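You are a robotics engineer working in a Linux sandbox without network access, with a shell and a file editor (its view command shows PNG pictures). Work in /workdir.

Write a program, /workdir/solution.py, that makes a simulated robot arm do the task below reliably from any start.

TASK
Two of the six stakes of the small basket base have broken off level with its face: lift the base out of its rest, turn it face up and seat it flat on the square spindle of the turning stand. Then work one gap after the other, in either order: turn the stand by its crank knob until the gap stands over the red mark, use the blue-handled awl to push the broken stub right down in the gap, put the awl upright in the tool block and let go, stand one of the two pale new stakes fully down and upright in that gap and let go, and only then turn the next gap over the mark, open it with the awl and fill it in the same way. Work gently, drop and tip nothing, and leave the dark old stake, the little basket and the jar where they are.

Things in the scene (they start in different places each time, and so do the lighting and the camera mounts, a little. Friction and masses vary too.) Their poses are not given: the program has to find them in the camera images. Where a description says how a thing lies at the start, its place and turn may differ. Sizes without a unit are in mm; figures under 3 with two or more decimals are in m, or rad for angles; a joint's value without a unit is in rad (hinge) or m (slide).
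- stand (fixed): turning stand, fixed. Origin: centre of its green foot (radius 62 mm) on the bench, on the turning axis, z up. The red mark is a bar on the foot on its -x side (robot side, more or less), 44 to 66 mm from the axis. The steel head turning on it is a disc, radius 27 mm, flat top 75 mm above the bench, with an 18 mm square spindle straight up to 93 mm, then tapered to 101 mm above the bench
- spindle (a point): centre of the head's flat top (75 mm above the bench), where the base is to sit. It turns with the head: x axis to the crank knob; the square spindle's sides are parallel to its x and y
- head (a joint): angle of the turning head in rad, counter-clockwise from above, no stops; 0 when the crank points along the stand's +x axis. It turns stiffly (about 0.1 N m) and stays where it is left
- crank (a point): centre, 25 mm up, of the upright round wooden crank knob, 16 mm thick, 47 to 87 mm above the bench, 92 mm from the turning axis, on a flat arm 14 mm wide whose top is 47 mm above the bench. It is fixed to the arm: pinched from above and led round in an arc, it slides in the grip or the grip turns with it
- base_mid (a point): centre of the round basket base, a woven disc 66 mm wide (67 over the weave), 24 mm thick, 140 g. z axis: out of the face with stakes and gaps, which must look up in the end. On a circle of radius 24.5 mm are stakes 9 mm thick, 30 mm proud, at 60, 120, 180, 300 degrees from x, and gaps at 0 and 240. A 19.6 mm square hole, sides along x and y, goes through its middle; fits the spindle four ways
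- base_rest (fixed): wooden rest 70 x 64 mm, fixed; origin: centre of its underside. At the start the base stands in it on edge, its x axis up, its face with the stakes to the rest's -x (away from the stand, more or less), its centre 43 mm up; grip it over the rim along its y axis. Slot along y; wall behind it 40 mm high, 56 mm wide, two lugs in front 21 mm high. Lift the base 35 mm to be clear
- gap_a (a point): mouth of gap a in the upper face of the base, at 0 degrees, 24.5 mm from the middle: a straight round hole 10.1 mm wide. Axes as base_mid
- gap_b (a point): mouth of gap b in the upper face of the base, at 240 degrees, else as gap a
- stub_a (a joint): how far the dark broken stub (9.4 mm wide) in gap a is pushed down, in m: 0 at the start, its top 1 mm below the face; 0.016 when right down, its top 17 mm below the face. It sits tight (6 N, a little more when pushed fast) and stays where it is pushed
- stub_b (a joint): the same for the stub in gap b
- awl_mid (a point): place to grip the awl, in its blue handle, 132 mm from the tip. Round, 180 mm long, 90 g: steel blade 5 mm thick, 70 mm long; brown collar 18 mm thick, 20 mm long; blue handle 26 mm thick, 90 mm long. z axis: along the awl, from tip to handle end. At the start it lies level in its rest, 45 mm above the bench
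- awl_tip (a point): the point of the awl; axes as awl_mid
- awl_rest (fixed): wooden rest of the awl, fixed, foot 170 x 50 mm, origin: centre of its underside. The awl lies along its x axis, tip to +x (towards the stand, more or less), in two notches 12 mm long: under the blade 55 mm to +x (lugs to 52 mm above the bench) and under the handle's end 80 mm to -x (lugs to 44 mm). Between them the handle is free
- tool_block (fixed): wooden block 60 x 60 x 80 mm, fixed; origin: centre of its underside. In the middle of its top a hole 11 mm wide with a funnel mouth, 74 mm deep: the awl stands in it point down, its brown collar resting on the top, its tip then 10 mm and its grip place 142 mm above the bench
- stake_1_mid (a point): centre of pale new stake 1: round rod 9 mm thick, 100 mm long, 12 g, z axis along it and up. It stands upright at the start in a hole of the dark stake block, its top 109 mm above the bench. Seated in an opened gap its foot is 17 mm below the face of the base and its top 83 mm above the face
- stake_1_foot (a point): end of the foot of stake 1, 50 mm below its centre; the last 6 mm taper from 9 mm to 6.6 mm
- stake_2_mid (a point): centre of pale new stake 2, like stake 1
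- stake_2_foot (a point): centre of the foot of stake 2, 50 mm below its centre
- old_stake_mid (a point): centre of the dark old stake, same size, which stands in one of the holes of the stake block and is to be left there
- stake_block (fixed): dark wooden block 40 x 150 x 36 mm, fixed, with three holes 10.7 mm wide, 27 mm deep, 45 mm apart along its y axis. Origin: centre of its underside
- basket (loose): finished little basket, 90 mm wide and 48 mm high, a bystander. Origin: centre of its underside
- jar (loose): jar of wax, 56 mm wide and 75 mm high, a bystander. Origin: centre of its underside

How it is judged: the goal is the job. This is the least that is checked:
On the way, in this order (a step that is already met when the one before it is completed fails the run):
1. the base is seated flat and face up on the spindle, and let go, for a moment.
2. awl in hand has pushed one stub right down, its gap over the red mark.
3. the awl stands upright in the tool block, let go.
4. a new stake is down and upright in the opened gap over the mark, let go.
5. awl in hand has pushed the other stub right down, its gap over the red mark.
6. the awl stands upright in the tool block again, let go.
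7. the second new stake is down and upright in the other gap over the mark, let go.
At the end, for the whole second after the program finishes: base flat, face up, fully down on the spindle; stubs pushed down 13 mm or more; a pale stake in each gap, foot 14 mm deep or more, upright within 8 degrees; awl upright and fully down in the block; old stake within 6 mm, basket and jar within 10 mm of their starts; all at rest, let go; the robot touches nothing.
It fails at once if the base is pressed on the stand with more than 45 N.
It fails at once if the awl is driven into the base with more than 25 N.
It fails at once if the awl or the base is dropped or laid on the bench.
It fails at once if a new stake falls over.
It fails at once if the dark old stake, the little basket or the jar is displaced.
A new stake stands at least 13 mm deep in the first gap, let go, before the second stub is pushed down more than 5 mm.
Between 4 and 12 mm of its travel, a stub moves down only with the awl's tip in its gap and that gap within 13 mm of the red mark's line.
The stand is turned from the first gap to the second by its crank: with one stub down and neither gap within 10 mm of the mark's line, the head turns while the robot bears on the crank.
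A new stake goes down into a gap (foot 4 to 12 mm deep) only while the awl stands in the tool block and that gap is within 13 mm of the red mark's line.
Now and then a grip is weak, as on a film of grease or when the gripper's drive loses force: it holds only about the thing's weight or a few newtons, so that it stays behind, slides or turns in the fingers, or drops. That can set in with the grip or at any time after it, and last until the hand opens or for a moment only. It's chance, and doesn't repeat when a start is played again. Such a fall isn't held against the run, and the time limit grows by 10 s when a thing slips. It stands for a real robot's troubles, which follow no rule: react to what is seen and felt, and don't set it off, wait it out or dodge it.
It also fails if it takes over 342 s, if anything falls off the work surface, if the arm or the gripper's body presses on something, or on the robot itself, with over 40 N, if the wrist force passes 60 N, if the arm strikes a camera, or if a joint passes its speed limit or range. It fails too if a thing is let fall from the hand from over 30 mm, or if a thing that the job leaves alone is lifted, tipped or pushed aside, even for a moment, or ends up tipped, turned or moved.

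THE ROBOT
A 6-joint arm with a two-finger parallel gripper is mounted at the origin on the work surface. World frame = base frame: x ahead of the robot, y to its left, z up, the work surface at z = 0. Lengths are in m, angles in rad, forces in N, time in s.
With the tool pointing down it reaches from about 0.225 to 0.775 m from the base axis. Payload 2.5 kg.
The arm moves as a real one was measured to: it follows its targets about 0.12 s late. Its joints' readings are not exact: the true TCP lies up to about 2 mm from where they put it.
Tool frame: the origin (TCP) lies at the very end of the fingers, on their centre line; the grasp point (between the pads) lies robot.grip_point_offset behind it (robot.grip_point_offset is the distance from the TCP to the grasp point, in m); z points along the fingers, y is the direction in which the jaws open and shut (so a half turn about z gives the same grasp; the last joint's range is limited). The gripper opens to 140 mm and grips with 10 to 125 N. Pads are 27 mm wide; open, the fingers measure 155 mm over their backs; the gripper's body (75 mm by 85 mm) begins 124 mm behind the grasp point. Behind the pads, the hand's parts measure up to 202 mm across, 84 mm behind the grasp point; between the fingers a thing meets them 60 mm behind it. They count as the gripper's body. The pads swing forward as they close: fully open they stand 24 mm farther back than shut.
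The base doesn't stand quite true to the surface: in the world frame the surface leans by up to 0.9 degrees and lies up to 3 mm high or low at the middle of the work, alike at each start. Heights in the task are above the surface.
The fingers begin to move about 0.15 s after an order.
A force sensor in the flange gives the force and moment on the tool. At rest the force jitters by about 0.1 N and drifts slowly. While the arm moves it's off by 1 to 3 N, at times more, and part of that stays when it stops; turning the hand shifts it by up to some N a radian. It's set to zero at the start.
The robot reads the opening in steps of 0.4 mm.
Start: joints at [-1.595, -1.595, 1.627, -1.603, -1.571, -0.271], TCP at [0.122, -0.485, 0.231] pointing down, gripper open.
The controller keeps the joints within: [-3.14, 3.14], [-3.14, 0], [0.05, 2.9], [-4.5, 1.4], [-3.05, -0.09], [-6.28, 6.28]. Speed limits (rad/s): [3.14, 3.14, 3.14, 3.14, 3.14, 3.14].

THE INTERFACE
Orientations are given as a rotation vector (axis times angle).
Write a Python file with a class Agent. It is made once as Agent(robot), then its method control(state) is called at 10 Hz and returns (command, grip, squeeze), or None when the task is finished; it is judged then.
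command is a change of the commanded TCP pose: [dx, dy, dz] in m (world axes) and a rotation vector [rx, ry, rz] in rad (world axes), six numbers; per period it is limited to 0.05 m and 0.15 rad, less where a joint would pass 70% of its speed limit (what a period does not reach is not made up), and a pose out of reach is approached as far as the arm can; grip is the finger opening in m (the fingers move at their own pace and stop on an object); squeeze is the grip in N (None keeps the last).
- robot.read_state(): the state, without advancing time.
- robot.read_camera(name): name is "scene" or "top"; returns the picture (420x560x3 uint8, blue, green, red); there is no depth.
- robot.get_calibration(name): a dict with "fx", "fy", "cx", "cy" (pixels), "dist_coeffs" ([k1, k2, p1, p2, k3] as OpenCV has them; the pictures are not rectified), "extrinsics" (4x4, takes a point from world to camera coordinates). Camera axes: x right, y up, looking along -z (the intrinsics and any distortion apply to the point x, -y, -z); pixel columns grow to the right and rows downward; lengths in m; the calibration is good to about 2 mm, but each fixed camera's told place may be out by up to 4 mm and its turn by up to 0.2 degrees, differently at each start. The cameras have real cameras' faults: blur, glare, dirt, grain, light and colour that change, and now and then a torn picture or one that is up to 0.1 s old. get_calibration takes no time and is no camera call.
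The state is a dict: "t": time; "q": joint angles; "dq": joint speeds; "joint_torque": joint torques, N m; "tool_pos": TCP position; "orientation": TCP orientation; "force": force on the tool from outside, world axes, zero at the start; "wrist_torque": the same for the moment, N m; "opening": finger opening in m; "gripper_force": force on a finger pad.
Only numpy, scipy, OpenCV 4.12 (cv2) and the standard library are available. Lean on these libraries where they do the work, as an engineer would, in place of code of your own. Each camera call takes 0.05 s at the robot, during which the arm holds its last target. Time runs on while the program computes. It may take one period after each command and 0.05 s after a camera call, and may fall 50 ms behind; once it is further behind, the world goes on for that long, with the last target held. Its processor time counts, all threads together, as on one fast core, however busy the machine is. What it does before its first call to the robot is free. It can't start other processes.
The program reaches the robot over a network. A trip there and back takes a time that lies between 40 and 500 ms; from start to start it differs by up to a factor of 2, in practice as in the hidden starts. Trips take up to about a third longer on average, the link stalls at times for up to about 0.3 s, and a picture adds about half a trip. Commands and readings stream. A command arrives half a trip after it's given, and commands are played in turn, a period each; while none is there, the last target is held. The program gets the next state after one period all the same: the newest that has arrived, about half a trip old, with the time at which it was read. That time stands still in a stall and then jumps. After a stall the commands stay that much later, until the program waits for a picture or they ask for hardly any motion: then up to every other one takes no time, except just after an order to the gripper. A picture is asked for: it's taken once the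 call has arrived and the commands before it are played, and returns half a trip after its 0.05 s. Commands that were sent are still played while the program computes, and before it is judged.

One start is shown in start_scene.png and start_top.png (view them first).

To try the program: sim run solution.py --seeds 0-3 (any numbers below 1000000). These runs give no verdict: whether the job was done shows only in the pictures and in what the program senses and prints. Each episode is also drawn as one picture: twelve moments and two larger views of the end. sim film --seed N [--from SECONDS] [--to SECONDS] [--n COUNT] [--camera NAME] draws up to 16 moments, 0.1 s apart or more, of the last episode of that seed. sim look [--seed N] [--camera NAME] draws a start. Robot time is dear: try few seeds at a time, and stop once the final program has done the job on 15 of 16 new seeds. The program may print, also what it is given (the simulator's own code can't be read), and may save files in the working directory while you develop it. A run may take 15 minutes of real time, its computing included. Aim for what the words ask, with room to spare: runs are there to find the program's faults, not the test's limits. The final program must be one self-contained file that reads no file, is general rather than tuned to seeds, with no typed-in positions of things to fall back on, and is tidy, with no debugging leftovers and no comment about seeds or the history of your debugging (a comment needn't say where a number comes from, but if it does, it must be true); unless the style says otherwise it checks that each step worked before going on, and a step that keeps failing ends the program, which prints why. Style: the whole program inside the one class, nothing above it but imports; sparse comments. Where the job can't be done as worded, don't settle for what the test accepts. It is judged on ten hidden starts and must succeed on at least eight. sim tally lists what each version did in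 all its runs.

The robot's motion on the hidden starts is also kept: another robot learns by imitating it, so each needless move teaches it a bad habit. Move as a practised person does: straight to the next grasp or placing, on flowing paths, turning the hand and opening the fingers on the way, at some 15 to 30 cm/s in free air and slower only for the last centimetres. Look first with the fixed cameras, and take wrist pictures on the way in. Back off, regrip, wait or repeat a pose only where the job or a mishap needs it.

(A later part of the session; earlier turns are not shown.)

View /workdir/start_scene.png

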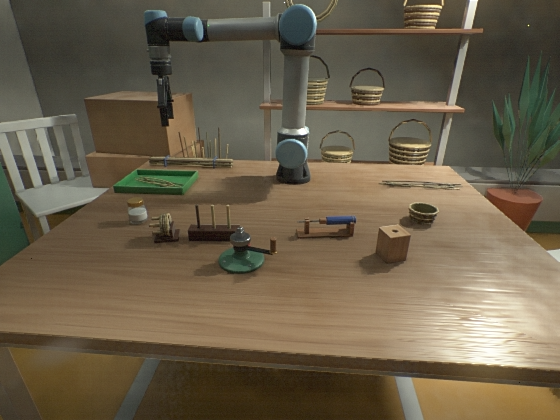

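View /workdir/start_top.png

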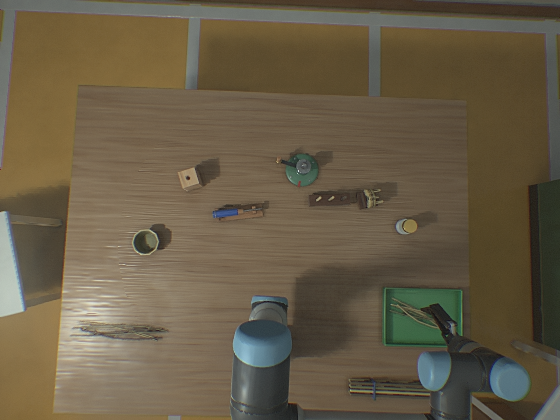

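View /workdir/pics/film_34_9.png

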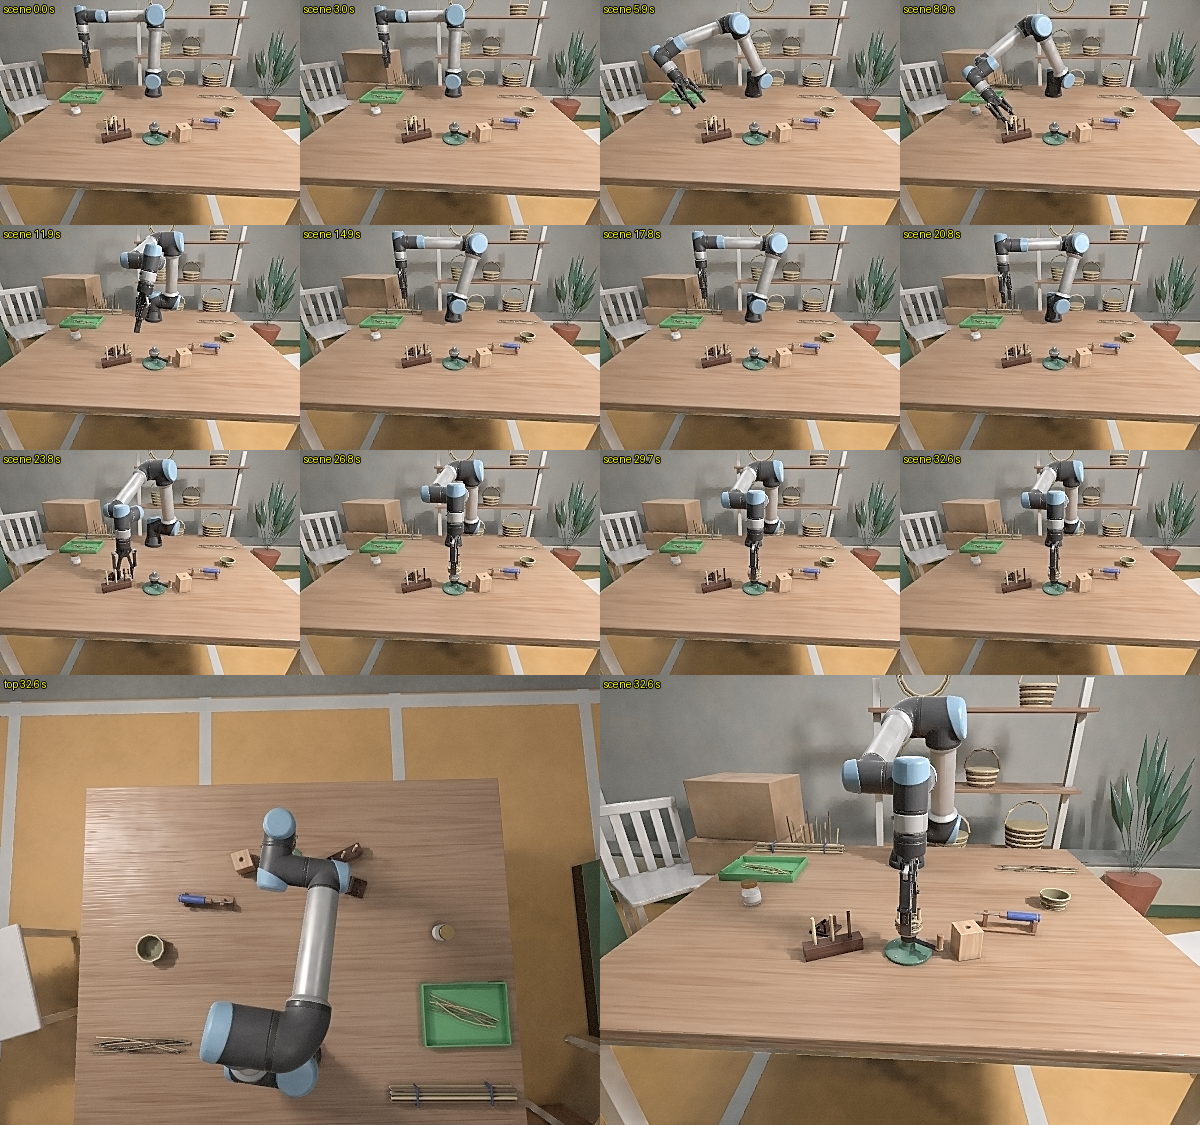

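```bash
cd /workdir && export OMP_NUM_THREADS=1; cat dev/grab.py dev/off.py; ls data
```

```text
import numpy as np, cv2, pickle, time, os
class Agent:
    def __init__(s, robot):
        s.r=robot
        st=robot.read_state()
        d={'state':st,'cal':{},'img':{'scene':[],'top':[]},'t':[]}
        print([a for a in dir(robot) if not a.startswith('_')], robot.grip_point_offset)
        for n in ('scene','top'): d['cal'][n]=robot.get_calibration(n)
        for i in range(4):
            for n in ('scene','top'):
                d['img'][n].append(robot.read_camera(n)); d['t'].append(robot.read_state()['t'])
        print(d['t'])
        k=len(os.listdir('/workdir/data'))
        if k==0: print(st,d['cal'])
        pickle.dump(d,open('/workdir/data/s%d_%d.pkl'%(k,int(time.time()*1000)%100000),'wb'))
    def control(s,state): return None
import pickle,glob,cv2,numpy as np,sys,time
sys.path.insert(0,'.')
from solution import Agent
np.set_printoptions(precision=2,suppress=True,linewidth=220)
class Fake:
    grip_point_offset=.0188
    def __init__(s,d): s.d=d; s.i={'top':0,'scene':0}
    def get_calibration(s,n): return s.d['cal'][n]
    def read_state(s): return s.d['state']
    def read_camera(s,n): s.i[n]+=1; return s.d['img'][n][(s.i[n]-1)%len(s.d['img'][n])]
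if __name__=='__main__':
  ims=[]
  for f in sorted(glob.glob(sys.argv[1] if len(sys.argv)>1 else 'data/s*.pkl')):
    d=pickle.load(open(f,'rb')); a=Agent(Fake(d)); N=[]; a.note=lambda *x:N.append(x)
    t=time.process_time(); a.survey(); t=time.process_time()-t
    sec=[n[1] for n in N if n[0]=='second']; fo=[n for n in N if n[0]=='found']
    print(f,'%.2fs'%t,' '.join('%s %.2f/%.2f'%(n[1],n[3],(s+[0])[0]) for n,s in zip(fo,sec)))
    print('   ',[n for n in N if n[0]=='align'][-1][1][:20],np.array([n[3] for n in N if n[0]=='fitted'][-5:]))
    im=cv2.resize(d['img']['top'][0][100:300,90:470],None,fx=2,fy=2)
    for p,v in a.scenery(): cv2.polylines(im,[cv2.convexHull(np.int32(((a.project(a.cams['top'],v[:-1])-(90,100))*2+.5)*8))],True,(0,0,255) if p=='old' else (0,255,255),1,cv2.LINE_AA,3)
    ims.append(im)
  while len(ims)%3: ims.append(0*im)
  cv2.imwrite('pics/a.png',np.vstack([np.hstack(ims[i:i+3]) for i in range(0,min(len(ims),15),3)]))
s0_37089.pkl
s10_70277.pkl
s11_70733.pkl
s1_37103.pkl
s2_58486.pkl
s3_58515.pkl
s4_58557.pkl
s5_58724.pkl
s6_64832.pkl
s7_65152.pkl
s8_65166.pkl
s9_65404.pkl
```

```bash
cd /workdir && export OMP_NUM_THREADS=1; sed -i "s#data/s%d_%d#data/t%d_%d#; s/range(4)/range(3)/; /print/d" dev/grab.py; sim run dev/grab.py --seeds 30-59 | tail -1; ls data | wc -l
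cat > dev/stat.py <<'E'
import pickle,glob,cv2,numpy as np,sys,time
sys.path.insert(0,'.');sys.path.insert(0,'dev')
from solution import Agent
from off import Fake
np.set_printoptions(precision=2,suppress=True,linewidth=220)
out={}; ims=[]
for f in sorted(glob.glob('data/*.pkl')):
    d=pickle.load(open(f,'rb')); a=Agent(Fake(d)); N=[]; a.note=lambda *x:N.append(x)
    try: a.survey()
    except a.Failure as e: print(f,e); continue
    sec=[n[1] for n in N if n[0]=='second']; fo=[n for n in N if n[0]=='found']
    c=a.things['stand'][:2,3]
    print(f,' '.join('%.2f/%.2f'%(n[3],(s+[0])[0]) for n,s in zip(fo,sec)),np.array([n[3] for n in N if n[0]=='fitted'][-5:]),'d',[int(np.linalg.norm(a.things[k][:2,3]-c)) for k in ('block','stake_1','old','rest','awl_rest')],'mark %d'%np.degrees(a.mark))
    out[f]={k:v for k,v in a.__dict__.items() if k in('things','crank','mark','cams')}
    im=cv2.resize(d['img']['top'][0][90:290,120:440],None,fx=2,fy=2)
    for p,v in a.scenery(): 
        if p in('old','knob','mark','lid','cap','face','wall','handle','rack'): cv2.polylines(im,[cv2.convexHull(np.int32(((a.project(a.cams['top'],v[:-1])-(120,90))*2+.5)*8))],True,(0,0,255) if p=='old' else (0,255,255),1,cv2.LINE_AA,3)
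    cv2.putText(im,f[5:8],(2,390),0,.6,(0,255,255)); ims.append(im)
pickle.dump(out,open('dev/surveys.pkl','wb'))
ims=ims[12:]
for k in range(2): cv2.imwrite('pics/b%d.png'%k,np.vstack([np.hstack(ims[i:i+3]) for i in range(15*k,15*k+15,3) if i+3<=len(ims)]))
E
python dev/stat.py
```

```text
30 run
42
data/s0_37089.pkl 0.86/0.31 0.82/0.59 0.72/0.29 0.74/0.23 0.50/0.43 0.50/0.38 0.53/0.41 [0.94 0.95 0.97 0.91 0.97] d [192, 167, 135, 299, 239] mark 195
data/s10_70277.pkl 0.86/0.24 0.82/0.59 0.57/0.37 0.77/0.14 0.54/0.44 0.49/0.27 0.75/0.25 [0.92 0.92 0.96 0.88 0.97] d [156, 338, 372, 282, 303] mark 167
data/s11_70733.pkl 0.90/0.31 0.86/0.63 0.64/0.31 0.67/0.18 0.52/0.31 0.46/0.33 0.72/0.28 [0.93 0.93 0.96 0.81 0.96] d [222, 146, 187, 304, 260] mark 165
data/s1_37103.pkl 0.83/0.25 0.83/0.60 0.54/0.49 0.77/0.17 0.51/0.38 0.60/0.41 0.72/0.32 [0.93 0.94 0.96 0.91 0.94] d [180, 364, 319, 267, 309] mark 162
data/s2_58486.pkl 0.86/0.28 0.84/0.55 0.56/0.38 0.72/0.27 0.41/0.27 0.38/0.28 0.53/0.28 [0.9  0.9  0.95 0.89 0.94] d [368, 195, 166, 288, 273] mark 166
data/s3_58515.pkl 0.91/0.24 0.84/0.59 0.48/0.35 0.71/0.11 0.41/0.36 0.44/0.29 0.75/0.25 [0.92 0.96 0.96 0.86 0.94] d [215, 353, 394, 272, 285] mark 182
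data/s4_58557.pkl 0.91/0.45 0.78/0.59 0.73/0.35 0.64/0.31 0.50/0.38 0.51/0.37 0.59/0.24 [0.91 0.94 0.93 0.88 0.97] d [251, 217, 189, 321, 266] mark 173
data/s5_58724.pkl 0.85/0.24 0.83/0.60 0.45/0.40 0.76/0.28 0.54/0.48 0.50/0.25 0.56/0.39 [0.92 0.92 0.97 0.85 0.93] d [172, 349, 305, 287, 291] mark 164
data/s6_64832.pkl 0.87/0.27 0.80/0.57 0.59/0.34 0.70/0.18 0.38/0.29 0.50/0.26 0.66/0.24 [0.95 0.94 0.96 0.87 0.96] d [213, 158, 177, 271, 286] mark 176
data/s7_65152.pkl 0.90/0.25 0.82/0.55 0.42/0.26 0.67/0.15 0.44/0.34 0.50/0.28 0.63/0.21 [0.95 0.91 0.97 0.92 0.96] d [200, 367, 409, 321, 261] mark 189
data/s8_65166.pkl 0.92/0.31 0.87/0.64 0.69/0.43 0.78/0.37 0.47/0.37 0.36/0.21 0.70/0.21 [0.93 0.95 0.95 0.88 0.95] d [350, 205, 244, 336, 258] mark 170
data/s9_65404.pkl 0.90/0.22 0.79/0.59 0.56/0.16 0.64/0.20 0.36/0.34 0.36/0.24 0.62/0.29 [0.94 0.89 0.96 0.88 0.92] d [146, 193, 152, 258, 302] mark 189
data/t12_61848.pkl 0.87/0.27 0.85/0.57 0.58/0.37 0.76/0.31 0.50/0.40 0.55/0.34 0.61/0.14 [0.94 0.95 0.96 0.91 0.96] d [349, 274, 364, 283, 259] mark 171
data/t13_61895.pkl 0.91/0.30 0.84/0.61 0.72/0.36 0.71/0.30 0.52/0.39 0.49/0.48 0.63/0.28 [0.94 0.93 0.96 0.87 0.96] d [222, 257, 298, 287, 273] mark 183
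data/t14_62062.pkl 0.87/0.25 0.83/0.60 0.57/0.21 0.70/0.21 0.40/0.36 0.33/0.27 0.68/0.36 [0.91 0.95 0.97 0.79 0.94] d [163, 242, 331, 306, 312] mark 179
data/t15_62246.pkl 0.85/0.26 0.82/0.59 0.42/0.20 0.75/0.30 0.38/0.34 0.39/0.24 0.61/0.26 [0.93 0.95 0.95 0.84 0.96] d [290, 140, 176, 259, 253] mark 174
data/t16_67584.pkl 0.84/0.17 0.80/0.56 0.36/0.15 0.57/0.24 0.39/0.32 0.20/0.18 0.57/0.00 [0.91 0.91 0.95 0.54 0.95] d [323, 355, 319, 294, 262] mark 185
data/t17_68088.pkl 0.91/0.27 0.87/0.56 0.67/0.28 0.60/0.33 0.46/0.38 0.42/0.39 0.76/0.31 [0.93 0.93 0.96 0.82 0.95] d [175, 234, 189, 297, 261] mark 196
data/t18_68360.pkl 0.88/0.19 0.82/0.20 0.30/0.17 0.60/0.33 0.39/0.30 0.40/0.26 0.74/0.28 [0.94 0.9  0.92 0.88 0.97] d [197, 182, 224, 279, 288] mark 186
data/t19_68621.pkl 0.89/0.66 0.83/0.60 0.65/0.32 0.70/0.35 0.43/0.37 0.48/0.31 0.72/0.35 [0.91 0.94 0.96 0.88 0.95] d [204, 233, 323, 278, 256] mark 175
data/t20_73260.pkl 0.90/0.34 0.88/0.61 0.75/0.38 0.72/0.37 0.57/0.00 0.48/0.36 0.64/0.00 [0.93 0.92 0.96 0.86 0.91] d [359, 151, 236, 268, 280] mark 185
data/t21_73898.pkl 0.82/0.21 0.84/0.61 0.55/0.23 0.70/0.26 0.51/0.40 0.46/0.22 0.59/0.29 [0.91 0.95 0.96 0.84 0.95] d [169, 150, 239, 307, 269] mark 172
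data/t22_74215.pkl 0.87/0.53 0.75/0.52 0.51/0.17 0.61/0.14 0.47/0.37 0.51/0.22 0.75/0.00 [0.92 0.89 0.98 0.88 0.96] d [168, 442, 400, 299, 270] mark 163
data/t23_74682.pkl 0.89/0.31 0.84/0.62 0.48/0.32 0.65/0.22 0.44/0.44 0.44/0.33 0.61/0.26 [0.94 0.92 0.92 0.87 0.94] d [336, 176, 261, 316, 279] mark 191
data/t24_79064.pkl the block cannot be made out in the pictures
data/t25_79783.pkl 0.88/0.25 0.78/0.56 0.55/0.20 0.65/0.33 0.50/0.36 0.42/0.30 0.35/0.34 [0.92 0.93 0.96 0.86 0.96] d [256, 173, 232, 261, 305] mark 191
data/t26_80155.pkl 0.80/0.18 0.76/0.53 0.32/0.15 0.60/0.22 0.38/0.31 0.43/0.20 0.72/0.29 [0.91 0.85 0.94 0.87 0.95] d [161, 303, 342, 273, 288] mark 190
data/t27_80363.pkl 0.91/0.36 0.83/0.63 0.76/0.44 0.65/0.37 0.48/0.39 0.58/0.40 0.71/0.24 [0.93 0.95 0.96 0.91 0.96] d [234, 146, 183, 284, 276] mark 197
data/t28_84799.pkl 0.90/0.36 0.81/0.65 0.57/0.19 0.72/0.17 0.43/0.33 0.40/0.28 0.63/0.23 [0.92 0.94 0.96 0.9  0.95] d [186, 142, 208, 278, 325] mark 183
data/t29_85884.pkl 0.91/0.23 0.83/0.60 0.57/0.32 0.73/0.14 0.44/0.35 0.56/0.14 0.63/0.17 [0.94 0.93 0.97 0.89 0.96] d [174, 180, 224, 327, 262] mark 166
data/t30_86254.pkl 0.90/0.33 0.86/0.62 0.74/0.43 0.78/0.36 0.60/0.45 0.54/0.44 0.68/0.27 [0.92 0.94 0.98 0.92 0.9 ] d [158, 297, 252, 287, 276] mark 183
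data/t31_86330.pkl 0.91/0.21 0.79/0.53 0.66/0.23 0.68/0.17 0.46/0.42 0.48/0.31 0.68/0.26 [0.92 0.94 0.95 0.87 0.93] d [144, 242, 201, 284, 258] mark 185
data/t32_90703.pkl 0.88/0.25 0.82/0.55 0.46/0.23 0.74/0.37 0.44/0.31 0.39/0.28 0.52/0.25 [0.9  0.94 0.97 0.92 0.95] d [281, 202, 167, 334, 263] mark 196
data/t33_91801.pkl 0.83/0.19 0.81/0.59 0.48/0.27 0.49/0.27 0.41/0.35 0.35/0.34 0.53/0.18 [0.92 0.93 0.94 0.89 0.95] d [330, 249, 287, 295, 297] mark 163
data/t34_92010.pkl 0.78/0.30 0.86/0.61 0.49/0.13 0.69/0.34 0.48/0.37 0.26/0.23 0.71/0.20 [0.91 0.91 0.96 0.68 0.97] d [297, 195, 236, 253, 287] mark 170
data/t35_92214.pkl 0.86/0.20 0.83/0.57 0.21/0.16 0.67/0.27 0.43/0.30 0.40/0.20 0.57/0.27 [0.9  0.9  0.94 0.78 0.96] d [162, 190, 158, 277, 238] mark 196
data/t36_96407.pkl 0.92/0.25 0.86/0.55 0.37/0.26 0.38/0.18 0.52/0.39 0.44/0.31 0.71/0.23 [0.94 0.94 0.94 0.9  0.94] d [381, 217, 184, 279, 282] mark 183
data/t37_97178.pkl 0.85/0.34 0.73/0.60 0.34/0.32 0.78/0.32 0.51/0.38 0.51/0.37 0.54/0.36 [0.91 0.93 0.97 0.87 0.93] d [289, 220, 177, 268, 327] mark 187
data/t38_97885.pkl 0.85/0.28 0.84/0.62 0.61/0.33 0.73/0.37 0.53/0.46 0.57/0.31 0.60/0.17 [0.91 0.93 0.97 0.9  0.94] d [168, 321, 361, 303, 257] mark 171
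data/t39_97892.pkl 0.86/0.58 0.82/0.59 0.61/0.36 0.72/0.17 0.42/0.36 0.40/0.23 0.60/0.29 [0.91 0.93 0.97 0.86 0.95] d [202, 277, 314, 302, 271] mark 174
data/t40_1481.pkl 0.91/0.31 0.87/0.62 0.70/0.27 0.72/0.36 0.49/0.49 0.50/0.33 0.59/0.27 [0.94 0.92 0.75 0.84 0.94] d [386, 207, 294, 325, 243] mark 170
data/t41_1975.pkl 0.90/0.29 0.89/0.57 0.73/0.33 0.67/0.31 0.48/0.36 0.45/0.39 0.59/0.34 [0.91 0.94 0.94 0.88 0.96] d [333, 215, 282, 343, 269] mark 176
```

View /workdir/pics/b0.png

View /workdir/pics/b1.png

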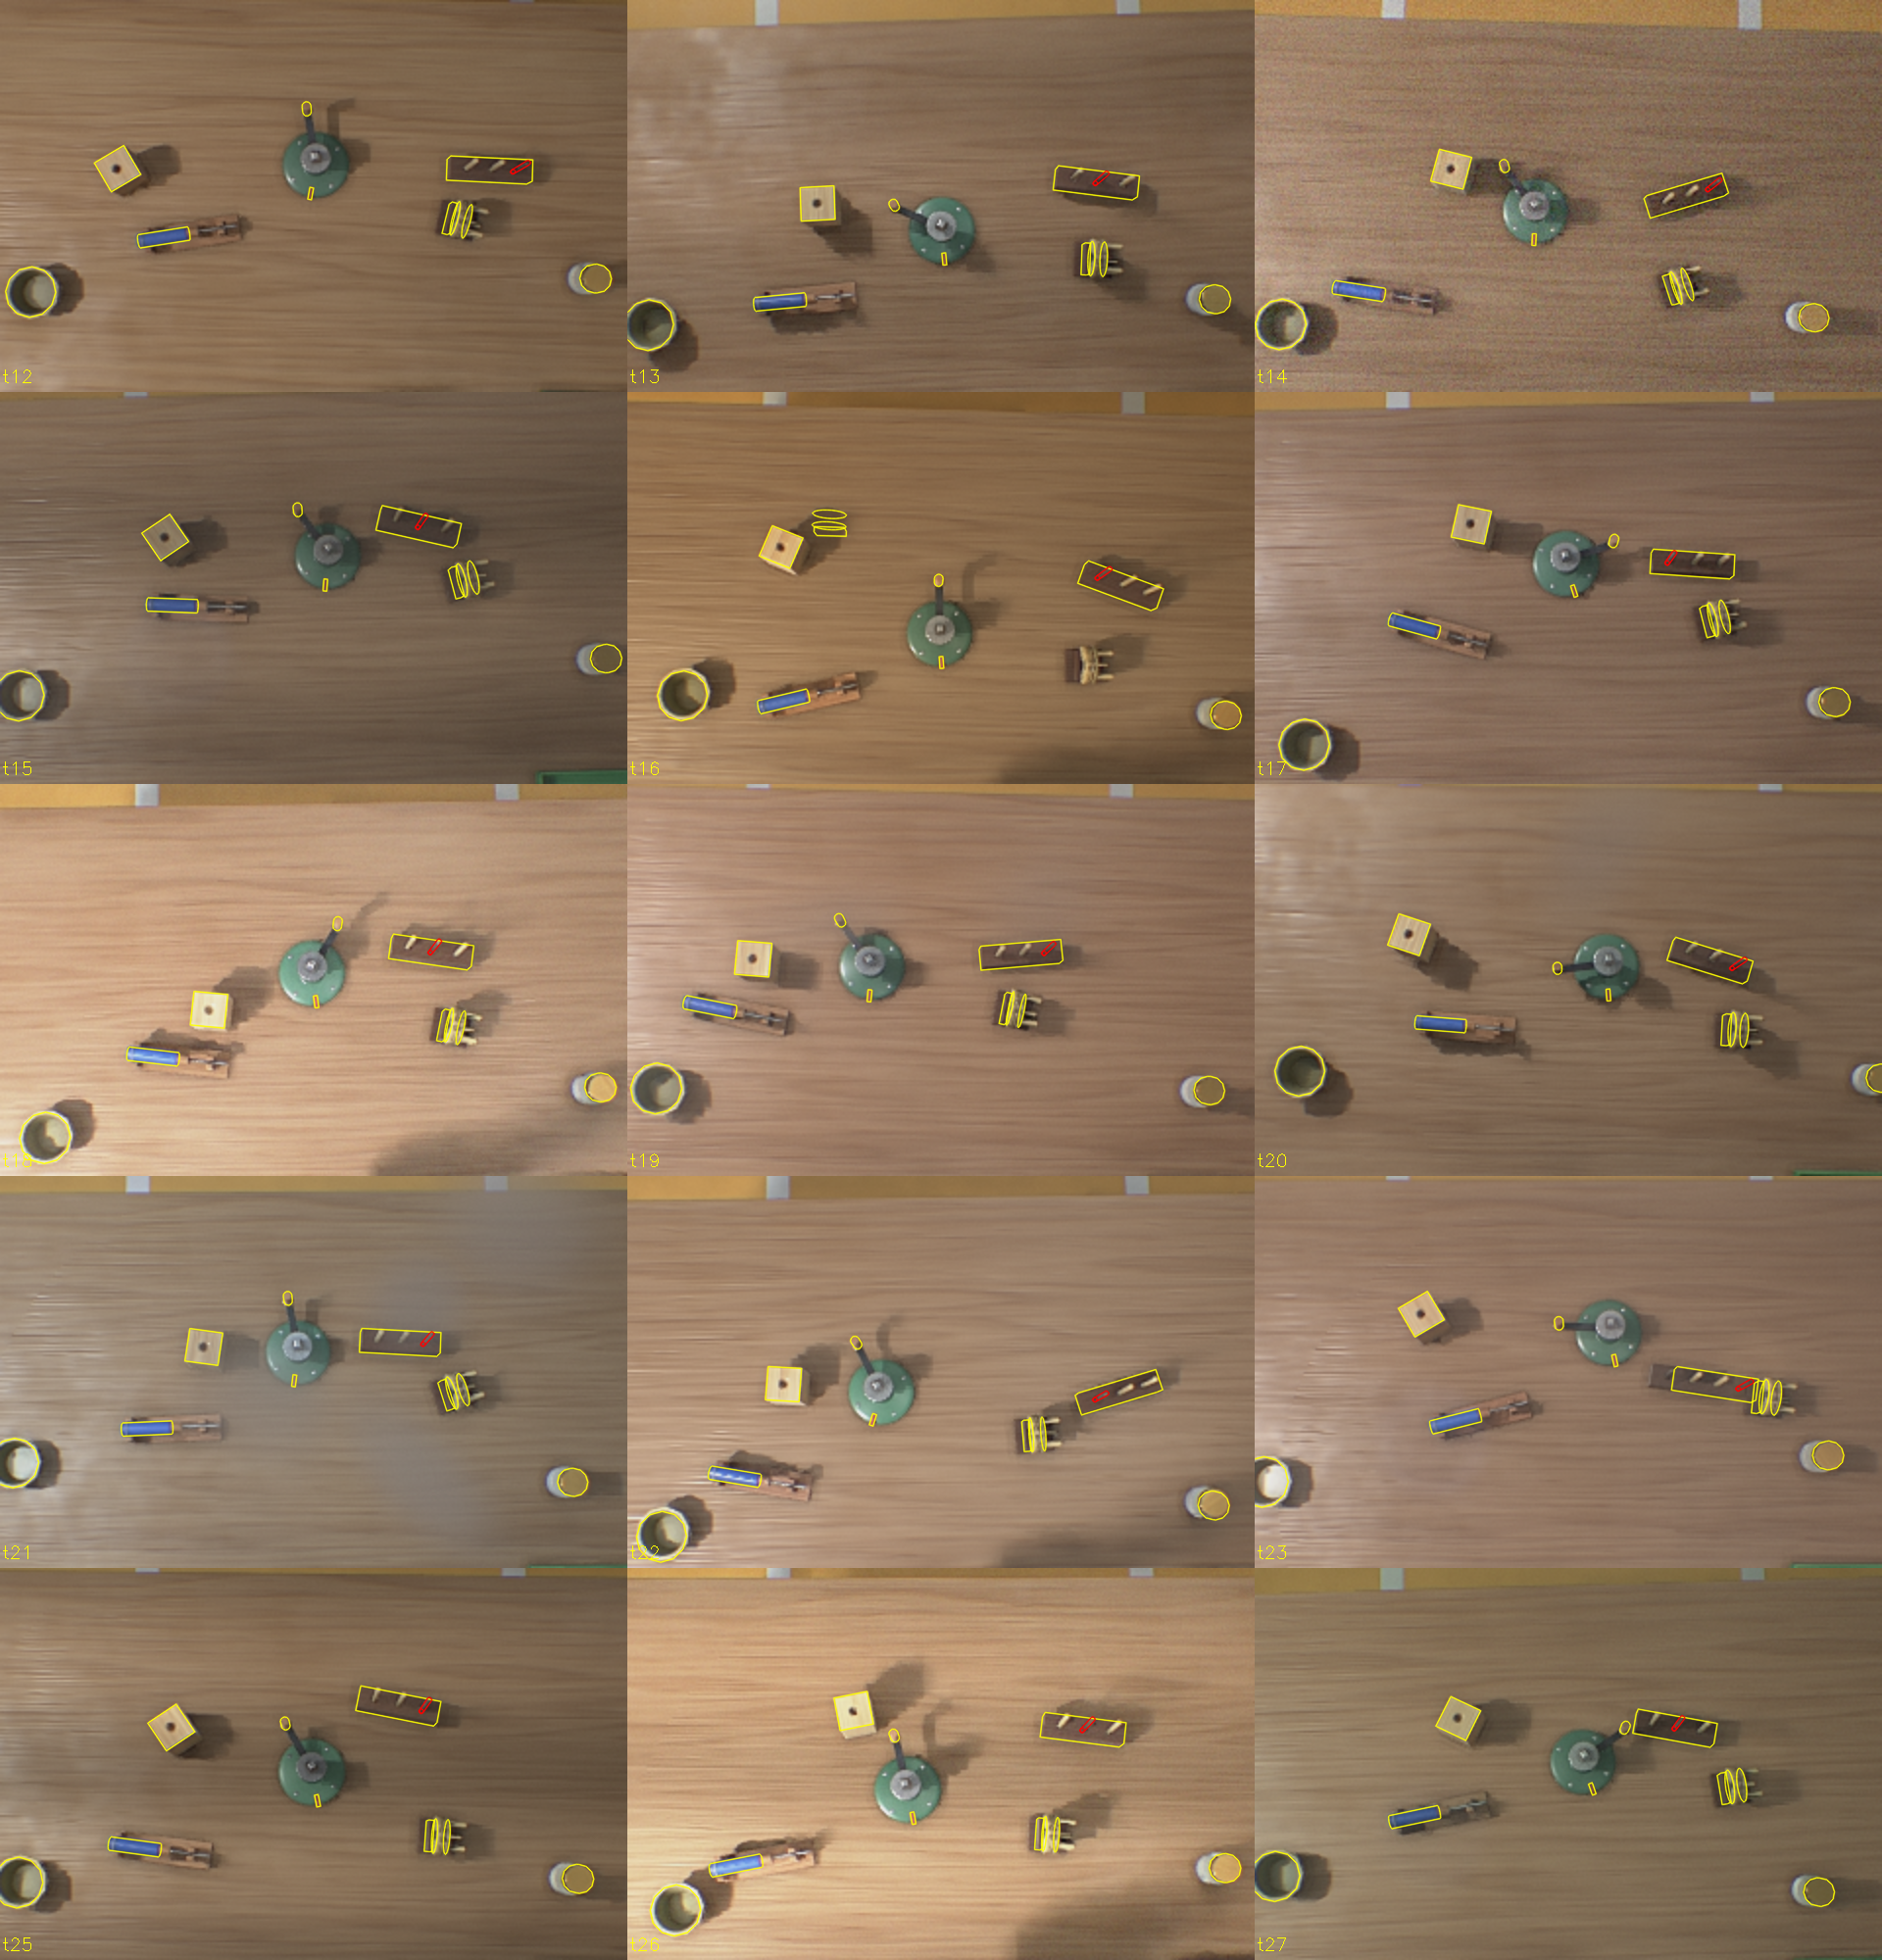

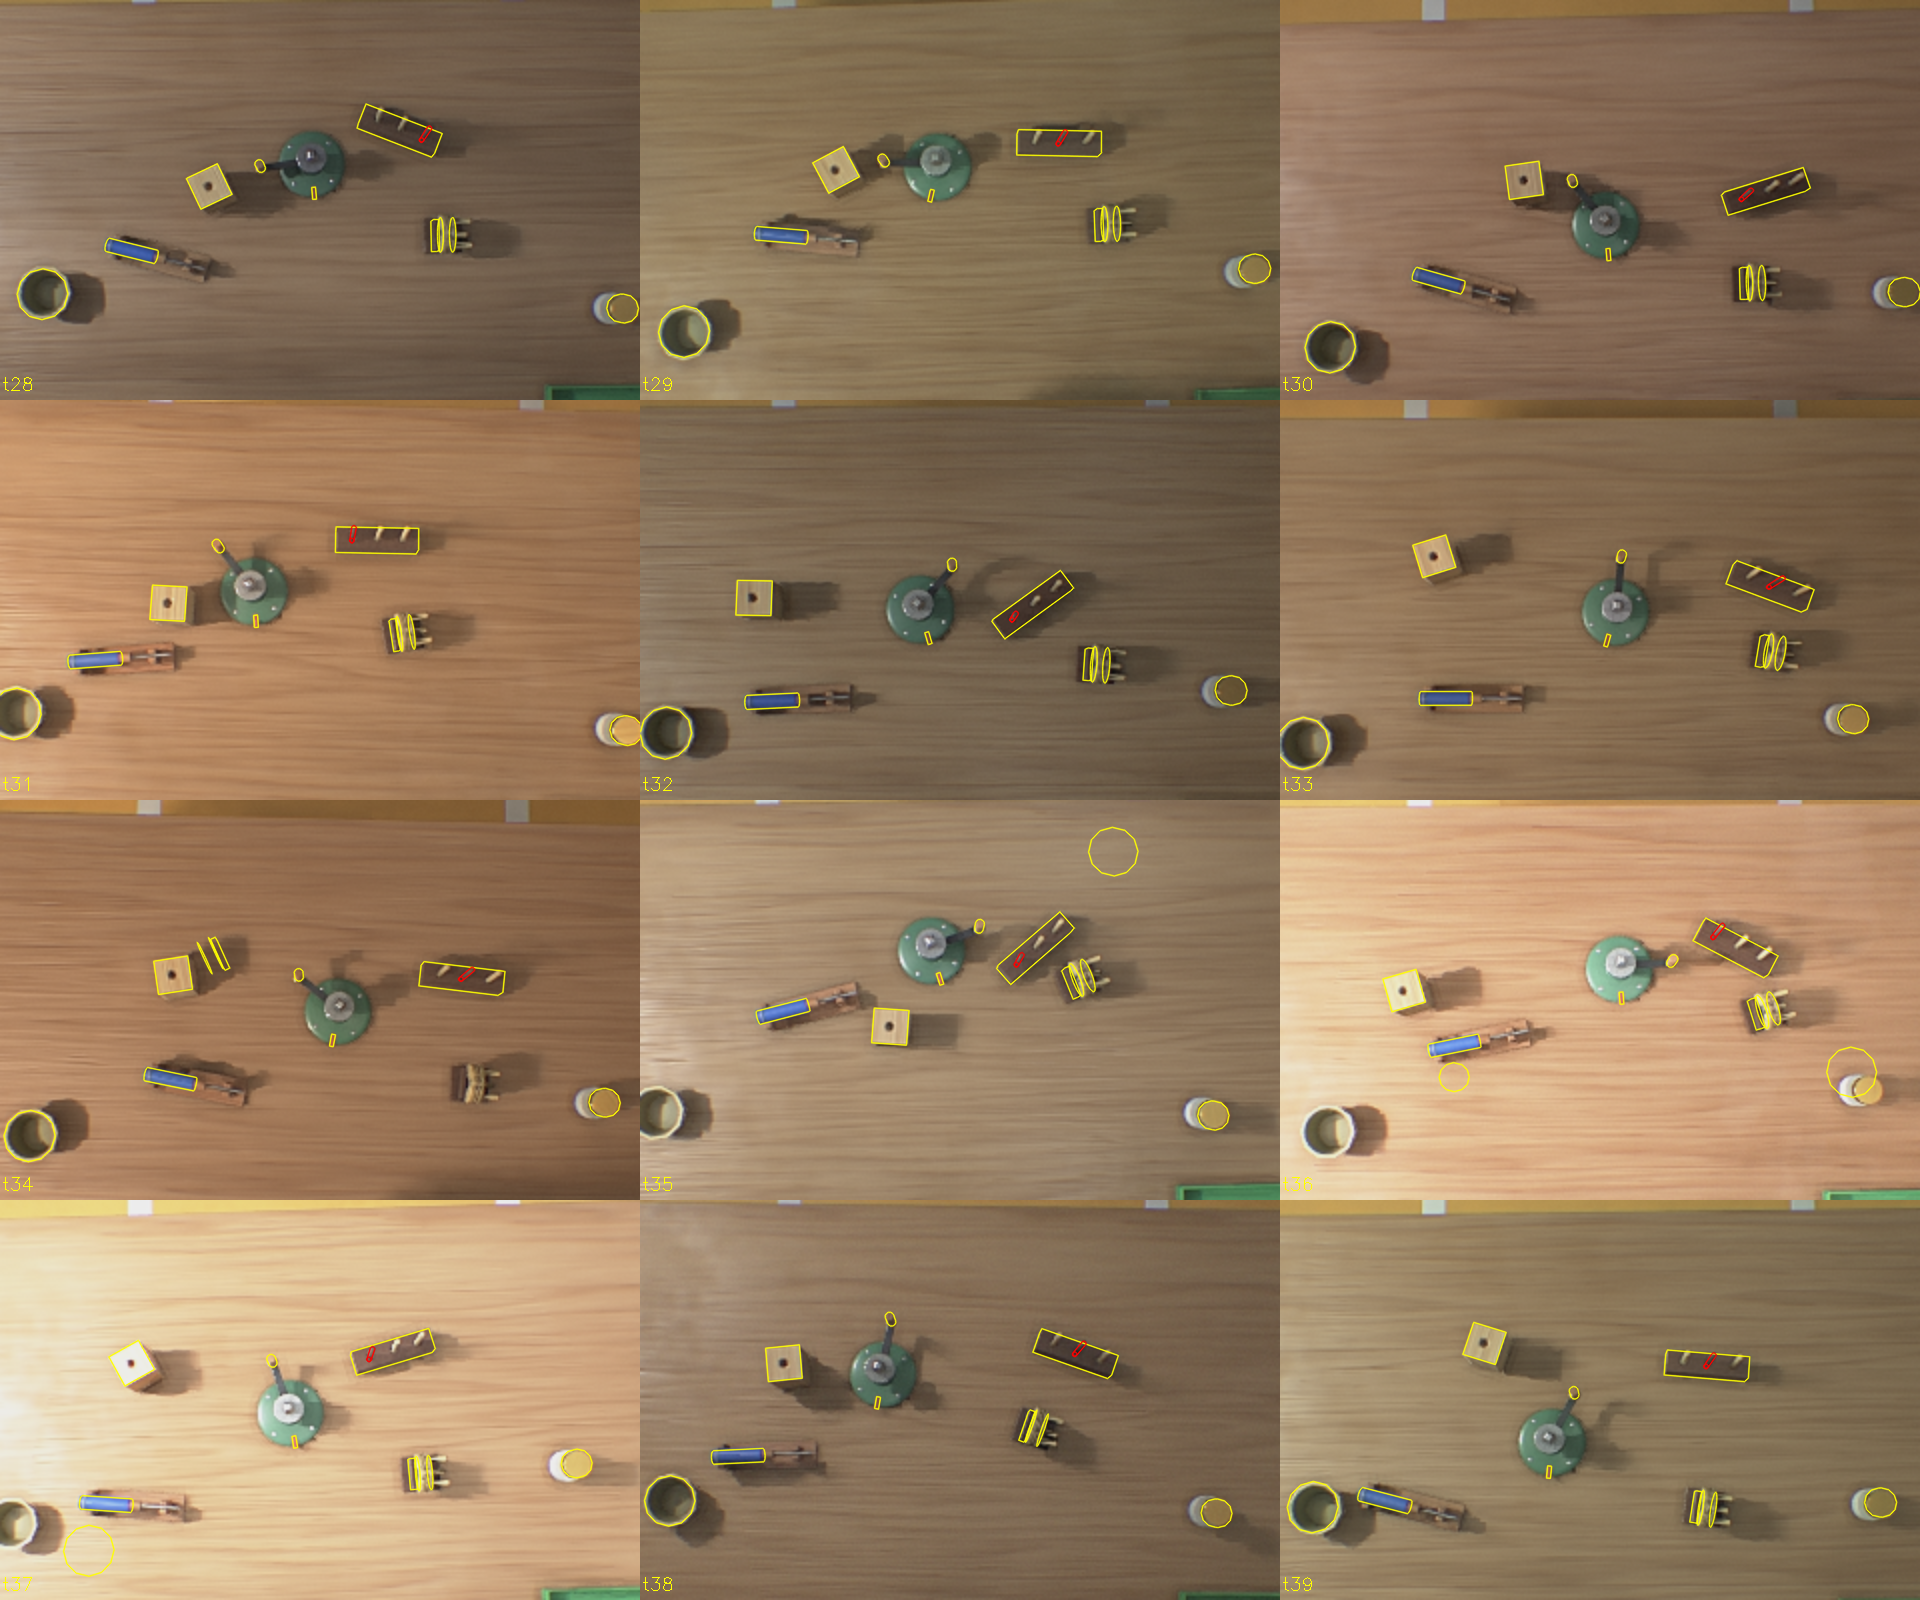

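```bash
cd /workdir && export OMP_NUM_THREADS=1; cat > dev/hard.py <<'E'
import pickle,glob,cv2,numpy as np,sys
rows=[]
for k in sys.argv[1:]:
    d=pickle.load(open(glob.glob('data/%s_*'%k)[0],'rb'))
    a=np.uint8(np.median(d['img']['top'],0))[100:280,100:460]; b=np.uint8(np.median(d['img']['scene'],0))[140:320,60:520]
    rows.append(cv2.resize(np.hstack([a,b]),None,fx=2.2,fy=2.2,interpolation=cv2.INTER_CUBIC))
cv2.imwrite('pics/a.png',np.vstack(rows))
E
python dev/hard.py t16 t23 t24 t34 t40
```

View /workdir/pics/a.png

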